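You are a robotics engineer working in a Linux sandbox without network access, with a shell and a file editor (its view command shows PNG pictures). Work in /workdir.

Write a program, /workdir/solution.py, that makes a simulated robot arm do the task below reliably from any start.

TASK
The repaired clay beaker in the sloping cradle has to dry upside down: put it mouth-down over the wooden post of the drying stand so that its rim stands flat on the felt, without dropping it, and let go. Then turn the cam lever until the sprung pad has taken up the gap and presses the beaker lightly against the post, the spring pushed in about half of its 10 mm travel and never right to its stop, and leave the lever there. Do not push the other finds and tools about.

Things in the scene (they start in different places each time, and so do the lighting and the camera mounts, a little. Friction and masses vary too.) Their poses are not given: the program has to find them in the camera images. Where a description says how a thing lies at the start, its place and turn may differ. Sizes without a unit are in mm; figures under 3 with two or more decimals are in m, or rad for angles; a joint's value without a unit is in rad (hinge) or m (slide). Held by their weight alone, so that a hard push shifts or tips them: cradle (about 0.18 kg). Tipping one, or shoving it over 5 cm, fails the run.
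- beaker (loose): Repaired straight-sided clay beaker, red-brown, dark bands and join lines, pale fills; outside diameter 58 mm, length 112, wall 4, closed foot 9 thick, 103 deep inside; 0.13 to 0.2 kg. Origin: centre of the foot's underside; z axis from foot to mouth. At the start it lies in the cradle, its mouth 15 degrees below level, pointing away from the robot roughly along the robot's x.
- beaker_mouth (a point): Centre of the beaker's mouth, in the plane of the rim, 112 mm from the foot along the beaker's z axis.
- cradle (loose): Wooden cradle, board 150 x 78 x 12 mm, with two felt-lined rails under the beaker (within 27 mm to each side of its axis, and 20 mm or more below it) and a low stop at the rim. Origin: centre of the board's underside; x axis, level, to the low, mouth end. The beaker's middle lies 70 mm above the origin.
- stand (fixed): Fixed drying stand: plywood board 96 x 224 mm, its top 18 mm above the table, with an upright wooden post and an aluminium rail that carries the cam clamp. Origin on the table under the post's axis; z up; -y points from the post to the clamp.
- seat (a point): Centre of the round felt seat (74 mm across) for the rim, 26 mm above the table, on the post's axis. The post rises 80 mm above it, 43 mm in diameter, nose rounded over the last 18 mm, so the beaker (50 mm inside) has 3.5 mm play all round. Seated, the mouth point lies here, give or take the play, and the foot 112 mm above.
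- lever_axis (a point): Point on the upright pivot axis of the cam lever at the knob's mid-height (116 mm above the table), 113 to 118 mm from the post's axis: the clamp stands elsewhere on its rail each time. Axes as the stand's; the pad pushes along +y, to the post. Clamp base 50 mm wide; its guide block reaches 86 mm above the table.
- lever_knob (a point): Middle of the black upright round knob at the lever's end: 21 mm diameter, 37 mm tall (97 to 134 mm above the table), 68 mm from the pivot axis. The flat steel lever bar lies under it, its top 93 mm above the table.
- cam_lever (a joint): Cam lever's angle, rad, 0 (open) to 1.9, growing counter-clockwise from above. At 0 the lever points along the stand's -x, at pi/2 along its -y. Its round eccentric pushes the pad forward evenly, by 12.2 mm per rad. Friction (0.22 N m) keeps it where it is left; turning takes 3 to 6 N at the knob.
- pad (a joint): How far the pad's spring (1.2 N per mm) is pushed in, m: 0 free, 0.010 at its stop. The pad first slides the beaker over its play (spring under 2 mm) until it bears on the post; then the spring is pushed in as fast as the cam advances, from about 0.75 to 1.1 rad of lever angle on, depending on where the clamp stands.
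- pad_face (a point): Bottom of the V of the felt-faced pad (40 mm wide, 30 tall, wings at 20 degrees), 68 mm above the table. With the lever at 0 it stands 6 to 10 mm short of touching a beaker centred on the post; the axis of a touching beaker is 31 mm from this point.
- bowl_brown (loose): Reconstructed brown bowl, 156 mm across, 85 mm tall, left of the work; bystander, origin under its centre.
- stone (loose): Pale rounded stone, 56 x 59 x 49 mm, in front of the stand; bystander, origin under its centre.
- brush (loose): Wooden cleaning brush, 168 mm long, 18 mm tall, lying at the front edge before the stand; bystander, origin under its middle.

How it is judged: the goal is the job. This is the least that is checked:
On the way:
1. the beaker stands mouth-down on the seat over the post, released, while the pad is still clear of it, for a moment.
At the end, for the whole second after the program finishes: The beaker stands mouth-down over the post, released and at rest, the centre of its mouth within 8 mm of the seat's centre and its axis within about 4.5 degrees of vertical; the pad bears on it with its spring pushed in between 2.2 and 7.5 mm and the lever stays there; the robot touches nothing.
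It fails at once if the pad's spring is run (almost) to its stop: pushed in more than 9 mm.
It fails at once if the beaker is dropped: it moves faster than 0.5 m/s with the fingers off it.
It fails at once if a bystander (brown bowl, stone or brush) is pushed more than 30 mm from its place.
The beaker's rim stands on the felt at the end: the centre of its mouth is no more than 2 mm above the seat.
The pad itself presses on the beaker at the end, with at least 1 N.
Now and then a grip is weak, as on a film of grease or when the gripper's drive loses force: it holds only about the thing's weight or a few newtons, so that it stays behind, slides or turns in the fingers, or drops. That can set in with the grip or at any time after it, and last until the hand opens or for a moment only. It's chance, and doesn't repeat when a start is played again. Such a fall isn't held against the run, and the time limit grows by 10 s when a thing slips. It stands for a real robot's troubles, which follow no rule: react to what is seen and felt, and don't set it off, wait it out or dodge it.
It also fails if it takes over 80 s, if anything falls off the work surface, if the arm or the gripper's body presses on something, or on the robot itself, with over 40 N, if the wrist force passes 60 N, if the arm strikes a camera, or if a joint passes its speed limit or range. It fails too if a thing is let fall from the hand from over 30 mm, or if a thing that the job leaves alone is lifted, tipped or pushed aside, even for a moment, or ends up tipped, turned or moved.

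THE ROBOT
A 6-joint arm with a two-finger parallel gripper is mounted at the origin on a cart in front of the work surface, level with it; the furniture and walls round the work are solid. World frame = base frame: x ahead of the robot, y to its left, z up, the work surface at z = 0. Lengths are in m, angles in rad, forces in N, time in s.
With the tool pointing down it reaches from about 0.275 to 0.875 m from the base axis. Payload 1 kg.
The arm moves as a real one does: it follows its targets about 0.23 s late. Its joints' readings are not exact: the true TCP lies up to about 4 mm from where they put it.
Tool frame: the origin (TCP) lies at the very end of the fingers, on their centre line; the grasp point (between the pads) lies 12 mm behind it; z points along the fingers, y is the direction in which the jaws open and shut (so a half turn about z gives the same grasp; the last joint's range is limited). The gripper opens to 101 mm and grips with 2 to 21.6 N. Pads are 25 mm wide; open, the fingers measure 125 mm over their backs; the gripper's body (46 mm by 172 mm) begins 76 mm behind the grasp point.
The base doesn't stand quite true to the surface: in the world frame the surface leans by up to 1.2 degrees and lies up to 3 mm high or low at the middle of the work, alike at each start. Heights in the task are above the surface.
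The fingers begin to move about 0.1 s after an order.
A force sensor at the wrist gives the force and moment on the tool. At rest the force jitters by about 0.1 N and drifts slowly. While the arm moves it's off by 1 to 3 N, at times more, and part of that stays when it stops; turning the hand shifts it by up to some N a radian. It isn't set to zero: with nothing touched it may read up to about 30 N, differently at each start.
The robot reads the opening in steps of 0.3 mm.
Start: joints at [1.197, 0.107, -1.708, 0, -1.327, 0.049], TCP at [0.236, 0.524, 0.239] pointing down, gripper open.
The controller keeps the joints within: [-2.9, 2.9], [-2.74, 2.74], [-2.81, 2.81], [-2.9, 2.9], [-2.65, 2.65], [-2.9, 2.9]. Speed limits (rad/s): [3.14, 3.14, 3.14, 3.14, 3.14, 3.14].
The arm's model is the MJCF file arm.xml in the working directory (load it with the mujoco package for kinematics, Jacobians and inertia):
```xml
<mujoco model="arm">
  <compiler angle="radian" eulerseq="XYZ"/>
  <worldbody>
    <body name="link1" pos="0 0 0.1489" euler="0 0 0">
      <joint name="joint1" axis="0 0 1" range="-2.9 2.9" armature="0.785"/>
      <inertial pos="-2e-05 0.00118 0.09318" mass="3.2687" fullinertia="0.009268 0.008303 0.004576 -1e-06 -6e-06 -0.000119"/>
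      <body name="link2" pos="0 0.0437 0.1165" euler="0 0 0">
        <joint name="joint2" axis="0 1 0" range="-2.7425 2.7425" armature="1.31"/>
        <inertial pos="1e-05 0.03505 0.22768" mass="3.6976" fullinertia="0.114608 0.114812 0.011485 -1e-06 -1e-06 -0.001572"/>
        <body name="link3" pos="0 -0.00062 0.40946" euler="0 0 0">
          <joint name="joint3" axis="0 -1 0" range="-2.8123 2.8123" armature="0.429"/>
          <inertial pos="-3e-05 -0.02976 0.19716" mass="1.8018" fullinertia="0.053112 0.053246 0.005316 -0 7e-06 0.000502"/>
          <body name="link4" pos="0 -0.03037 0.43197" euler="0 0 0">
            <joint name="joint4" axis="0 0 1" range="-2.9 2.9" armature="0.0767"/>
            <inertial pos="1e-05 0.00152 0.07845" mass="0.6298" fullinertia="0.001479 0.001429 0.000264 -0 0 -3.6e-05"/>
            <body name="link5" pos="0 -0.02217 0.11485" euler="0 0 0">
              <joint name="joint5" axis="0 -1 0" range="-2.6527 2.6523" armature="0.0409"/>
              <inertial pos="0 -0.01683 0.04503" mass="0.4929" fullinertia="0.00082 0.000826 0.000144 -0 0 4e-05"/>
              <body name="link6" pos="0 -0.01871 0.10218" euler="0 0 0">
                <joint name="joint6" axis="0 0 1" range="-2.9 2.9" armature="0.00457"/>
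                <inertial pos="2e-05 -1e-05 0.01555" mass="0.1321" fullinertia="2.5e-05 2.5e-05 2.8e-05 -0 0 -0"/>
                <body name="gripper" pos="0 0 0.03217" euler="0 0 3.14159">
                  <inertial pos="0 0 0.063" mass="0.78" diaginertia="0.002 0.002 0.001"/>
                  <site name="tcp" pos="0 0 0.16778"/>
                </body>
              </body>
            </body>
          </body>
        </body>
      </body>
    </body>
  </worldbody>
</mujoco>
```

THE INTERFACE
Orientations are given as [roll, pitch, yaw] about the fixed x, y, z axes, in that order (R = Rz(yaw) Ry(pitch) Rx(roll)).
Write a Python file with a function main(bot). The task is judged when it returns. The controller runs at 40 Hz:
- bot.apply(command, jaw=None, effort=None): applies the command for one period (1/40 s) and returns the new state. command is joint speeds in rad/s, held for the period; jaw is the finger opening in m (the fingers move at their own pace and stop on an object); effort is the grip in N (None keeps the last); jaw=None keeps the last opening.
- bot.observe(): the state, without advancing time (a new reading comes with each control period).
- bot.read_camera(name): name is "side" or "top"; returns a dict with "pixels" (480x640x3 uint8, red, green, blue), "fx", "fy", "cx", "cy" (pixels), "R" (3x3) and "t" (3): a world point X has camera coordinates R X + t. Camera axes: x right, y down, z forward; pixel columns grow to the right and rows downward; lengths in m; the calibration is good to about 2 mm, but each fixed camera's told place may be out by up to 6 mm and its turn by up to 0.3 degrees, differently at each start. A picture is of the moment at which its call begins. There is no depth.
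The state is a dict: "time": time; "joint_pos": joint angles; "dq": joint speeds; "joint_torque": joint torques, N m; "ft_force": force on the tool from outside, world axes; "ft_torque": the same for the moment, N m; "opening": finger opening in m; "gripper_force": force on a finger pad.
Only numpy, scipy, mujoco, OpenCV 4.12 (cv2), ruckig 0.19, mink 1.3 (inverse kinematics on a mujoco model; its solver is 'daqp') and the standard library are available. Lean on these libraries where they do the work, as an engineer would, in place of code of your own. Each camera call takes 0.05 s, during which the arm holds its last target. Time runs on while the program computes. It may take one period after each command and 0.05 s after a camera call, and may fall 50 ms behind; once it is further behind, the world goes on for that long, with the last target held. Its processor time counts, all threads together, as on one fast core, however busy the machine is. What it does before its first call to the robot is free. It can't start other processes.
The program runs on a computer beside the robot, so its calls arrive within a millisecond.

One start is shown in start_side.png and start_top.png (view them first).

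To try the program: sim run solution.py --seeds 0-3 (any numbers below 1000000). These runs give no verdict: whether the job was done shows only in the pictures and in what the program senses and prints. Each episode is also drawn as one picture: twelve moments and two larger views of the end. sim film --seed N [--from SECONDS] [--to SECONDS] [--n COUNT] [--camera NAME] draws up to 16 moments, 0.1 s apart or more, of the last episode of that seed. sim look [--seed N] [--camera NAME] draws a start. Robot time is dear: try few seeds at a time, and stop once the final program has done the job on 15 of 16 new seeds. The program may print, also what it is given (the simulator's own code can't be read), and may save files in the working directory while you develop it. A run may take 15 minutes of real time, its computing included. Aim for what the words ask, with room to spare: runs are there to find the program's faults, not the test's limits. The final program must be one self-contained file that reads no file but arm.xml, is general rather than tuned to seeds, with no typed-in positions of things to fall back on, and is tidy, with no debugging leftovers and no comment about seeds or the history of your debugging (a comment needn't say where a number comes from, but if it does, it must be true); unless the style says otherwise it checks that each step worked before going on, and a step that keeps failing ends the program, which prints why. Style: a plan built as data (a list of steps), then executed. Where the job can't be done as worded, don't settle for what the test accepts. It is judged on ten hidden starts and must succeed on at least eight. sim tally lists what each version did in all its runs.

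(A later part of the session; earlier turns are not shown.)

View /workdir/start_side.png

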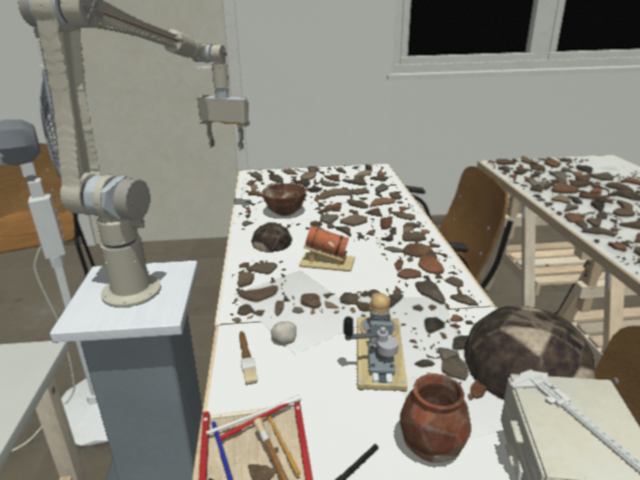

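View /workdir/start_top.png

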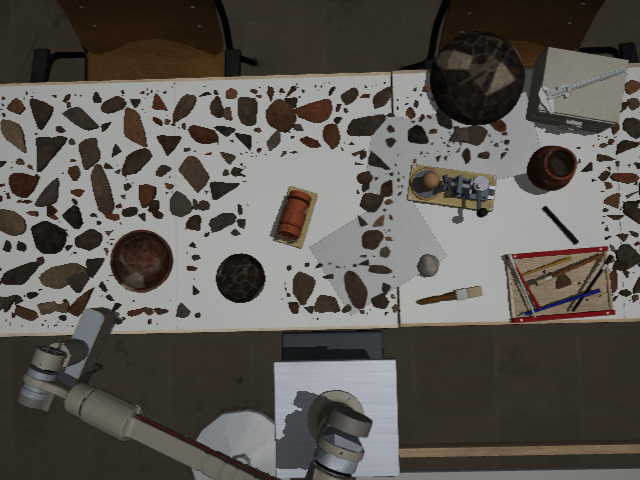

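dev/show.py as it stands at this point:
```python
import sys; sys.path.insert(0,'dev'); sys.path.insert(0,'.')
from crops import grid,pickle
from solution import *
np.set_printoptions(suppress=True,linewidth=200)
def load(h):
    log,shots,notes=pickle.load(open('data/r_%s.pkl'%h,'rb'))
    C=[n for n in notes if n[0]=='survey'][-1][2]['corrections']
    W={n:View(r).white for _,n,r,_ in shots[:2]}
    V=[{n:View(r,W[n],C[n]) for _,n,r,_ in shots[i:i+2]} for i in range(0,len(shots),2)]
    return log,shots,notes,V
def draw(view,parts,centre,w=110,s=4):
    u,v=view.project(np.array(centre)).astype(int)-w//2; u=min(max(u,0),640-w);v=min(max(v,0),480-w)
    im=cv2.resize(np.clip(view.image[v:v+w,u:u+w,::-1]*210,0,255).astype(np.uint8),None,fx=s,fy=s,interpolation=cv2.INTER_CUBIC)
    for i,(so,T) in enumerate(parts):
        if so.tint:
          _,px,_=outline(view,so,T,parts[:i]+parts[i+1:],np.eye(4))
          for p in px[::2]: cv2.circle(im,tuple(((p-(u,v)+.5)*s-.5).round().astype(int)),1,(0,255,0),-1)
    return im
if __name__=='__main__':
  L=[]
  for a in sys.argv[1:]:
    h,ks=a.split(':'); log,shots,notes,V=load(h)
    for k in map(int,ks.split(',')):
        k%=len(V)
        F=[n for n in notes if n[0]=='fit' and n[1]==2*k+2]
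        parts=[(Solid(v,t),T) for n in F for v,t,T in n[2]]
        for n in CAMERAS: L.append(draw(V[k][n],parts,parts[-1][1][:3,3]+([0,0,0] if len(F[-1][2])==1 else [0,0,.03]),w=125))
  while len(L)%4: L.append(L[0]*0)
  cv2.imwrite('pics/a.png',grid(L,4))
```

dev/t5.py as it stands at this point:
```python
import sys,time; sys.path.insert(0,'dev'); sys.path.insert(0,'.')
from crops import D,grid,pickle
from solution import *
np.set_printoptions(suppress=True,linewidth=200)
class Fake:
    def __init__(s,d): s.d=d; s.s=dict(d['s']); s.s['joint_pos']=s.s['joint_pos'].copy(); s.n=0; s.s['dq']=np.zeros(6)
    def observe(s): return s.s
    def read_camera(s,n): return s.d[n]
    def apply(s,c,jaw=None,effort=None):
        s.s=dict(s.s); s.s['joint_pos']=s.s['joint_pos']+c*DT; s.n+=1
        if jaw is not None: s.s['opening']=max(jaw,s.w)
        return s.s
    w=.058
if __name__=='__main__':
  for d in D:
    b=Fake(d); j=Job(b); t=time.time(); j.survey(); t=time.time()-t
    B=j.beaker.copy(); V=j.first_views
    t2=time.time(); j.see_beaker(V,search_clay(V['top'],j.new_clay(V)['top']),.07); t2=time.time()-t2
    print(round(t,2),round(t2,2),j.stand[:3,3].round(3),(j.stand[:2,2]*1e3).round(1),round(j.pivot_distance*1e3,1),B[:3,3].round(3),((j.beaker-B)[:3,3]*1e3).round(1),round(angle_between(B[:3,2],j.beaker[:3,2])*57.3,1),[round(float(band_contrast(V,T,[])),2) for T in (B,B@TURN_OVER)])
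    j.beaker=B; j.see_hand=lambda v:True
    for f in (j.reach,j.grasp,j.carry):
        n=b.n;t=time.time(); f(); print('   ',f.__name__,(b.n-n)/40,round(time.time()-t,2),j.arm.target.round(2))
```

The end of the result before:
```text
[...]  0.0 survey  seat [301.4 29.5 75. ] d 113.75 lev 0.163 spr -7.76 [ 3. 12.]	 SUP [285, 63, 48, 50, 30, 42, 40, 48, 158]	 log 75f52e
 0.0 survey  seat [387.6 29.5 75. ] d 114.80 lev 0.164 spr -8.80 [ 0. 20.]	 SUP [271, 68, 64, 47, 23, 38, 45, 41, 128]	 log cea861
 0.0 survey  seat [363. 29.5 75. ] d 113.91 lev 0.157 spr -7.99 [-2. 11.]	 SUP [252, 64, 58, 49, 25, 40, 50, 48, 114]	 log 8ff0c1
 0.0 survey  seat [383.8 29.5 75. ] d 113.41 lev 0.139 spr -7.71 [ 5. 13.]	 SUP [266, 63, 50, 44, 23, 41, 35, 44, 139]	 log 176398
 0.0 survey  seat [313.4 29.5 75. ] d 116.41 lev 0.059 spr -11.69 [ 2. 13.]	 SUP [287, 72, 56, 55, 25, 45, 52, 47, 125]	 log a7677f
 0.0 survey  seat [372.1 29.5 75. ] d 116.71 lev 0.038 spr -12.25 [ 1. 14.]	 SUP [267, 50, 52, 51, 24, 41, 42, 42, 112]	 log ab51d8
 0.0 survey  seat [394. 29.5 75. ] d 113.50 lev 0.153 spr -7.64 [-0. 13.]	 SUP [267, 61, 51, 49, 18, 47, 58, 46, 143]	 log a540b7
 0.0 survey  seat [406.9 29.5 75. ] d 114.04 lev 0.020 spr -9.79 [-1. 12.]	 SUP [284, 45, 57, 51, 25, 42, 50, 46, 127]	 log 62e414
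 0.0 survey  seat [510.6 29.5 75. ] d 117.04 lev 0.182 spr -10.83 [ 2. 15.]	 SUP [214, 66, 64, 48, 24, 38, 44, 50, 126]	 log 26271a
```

```bash
cd /workdir; cat > dev/t10.py <<'E'
from show import *
from t5 import Fake
import glob
L=[]
for f in sorted(glob.glob('data/r_*.pkl')):
    h=f[-10:-4]; log,shots,notes,V=load(h)
    if shots[-1][0]!='check the clamp': continue
    b=Fake({'s':shots[0][3],'top':shots[0][2],'side':shots[1][2]}); j=Job(b); j.survey()
    n=[n for n in notes if n[0]!='fit'][-1]; j.arm.offset=n[3]; out=[]
    for st in ('check the seat','check the clamp'):
        ks=[k for k in range(len(V)) if shots[2*k][0]==st]
        if not ks: continue
        k=ks[-1]; j.arm.state=shots[2*k][3]
        if st=='check the clamp': j.lever=n[2]['lever']
        v={nm:View(r,j.first_views[nm].white,j.corrections[nm]) for _,nm,r,_ in shots[2*k:2*k+2]}
        j.see_beaker(v,transform(j.stand,.082*UP),.03,-UP); B=np.linalg.inv(j.stand)@j.beaker
        out+=[(transform(B,.014*UP)[:2]*1e3).round(1),(transform(B,-.056*UP)[:2]*1e3).round(1)]
    print(h,*out,round(j.pivot_distance*1e3,1))
    if h in('ac6f15','762ab1','a8397c','62d16a'):
      X,Y=np.meshgrid(np.arange(.035,-.035,-.0002),np.arange(.04,-.12,-.0002),indexing='ij')
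      for vv in (j.first_views,v):
        P=transform(j.stand,np.dstack([X,Y,X*0+.075]))
        im=cv2.remap(vv['top'].image,np.float32(vv['top'].project(P)),None,cv2.INTER_CUBIC)
        im=np.clip(np.clip(im,0,9)[...,::-1]**.6*230,0,255).astype(np.uint8)
        for k in range(0,800,50): im[:10,k]=(0,0,255); im[172:178,k]=(0,0,255)
        L.append(im)
cv2.imwrite('pics/a.png',grid(L,2))
E
OMP_NUM_THREADS=1 python dev/t10.py
```

View /workdir/pics/a.png

```text
05b21c [0.9 0.5] [0.7 0.5] [-0.3  4.5] [-0.5  4.3] 116.4
22cb52 [0.1 0.9] [0.2 1.9] [0.3 4.9] [0.2 5.5] 115.7
44f4dc [0.5 0.8] [1.6 0. ] [-0.3  4. ] [0.4 3.8] 116.4
500d27 [ 0.4 -0.1] [ 0.9 -0.4] [-0.8  4.9] [-0.1  4.4] 113.6
5b8cb9 [ 0.2 -0.3] [ 0.7 -0.3] [0.1 4.5] [0.6 4.5] 114.2
62d16a [-0.3 -0.2] [ 0.5 -0.2] [-0.6  4.4] [-0.1  4.4] 116.7
685b01 [-0.2 -0.4] [-0.  -0.4] [0.4 4.4] [0.5 4.5] 113.3
736f0b [ 0.2 -0.3] [-0.  -0.3] [0.4 4. ] [0.2 4.6] 115.9
75afcd [0.5 0.3] [0.7 0.2] [-0.4  4.1] [-0.1  4.1] 115.2
762ab1 [-0.4  0.1] [-0.7  0.5] [-0.1  4.1] [-0.3  4.5] 113.9
7dfbc3 [-0.3  4.2] [0.5 4.7] 115.5
91aa08 [-0.1 -0.2] [0.  0.5] [0.1 4.2] [0.1 4.6] 115.0
a8397c [-0.3  1.2] [0.7 0.8] [-0.6  4.7] [0.5 4. ] 117.5
a91458 [-0.8  0.7] [-0.4  1.4] [-0.2  4.7] [0.4 5.6] 115.2
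ac6f15 [-1.8  5. ] [1.1 1. ] [-2.2  6.2] [-0.   3.3] 117.1
b3bfa3 [0.2 4.4] [0.6 3.8] 113.5
c1e0c0 [-0.2  0.1] [-0.1  0.4] [0.2 5. ] [0.2 4.6] 114.9
c92096 [0.5 0. ] [ 0.9 -0.1] [-0.4  4.1] [0.5 4.4] 113.9
ce4346 [-1.   1.6] [-0.6  1. ] [-0.7  4.6] [-0.5  4. ] 115.7
```

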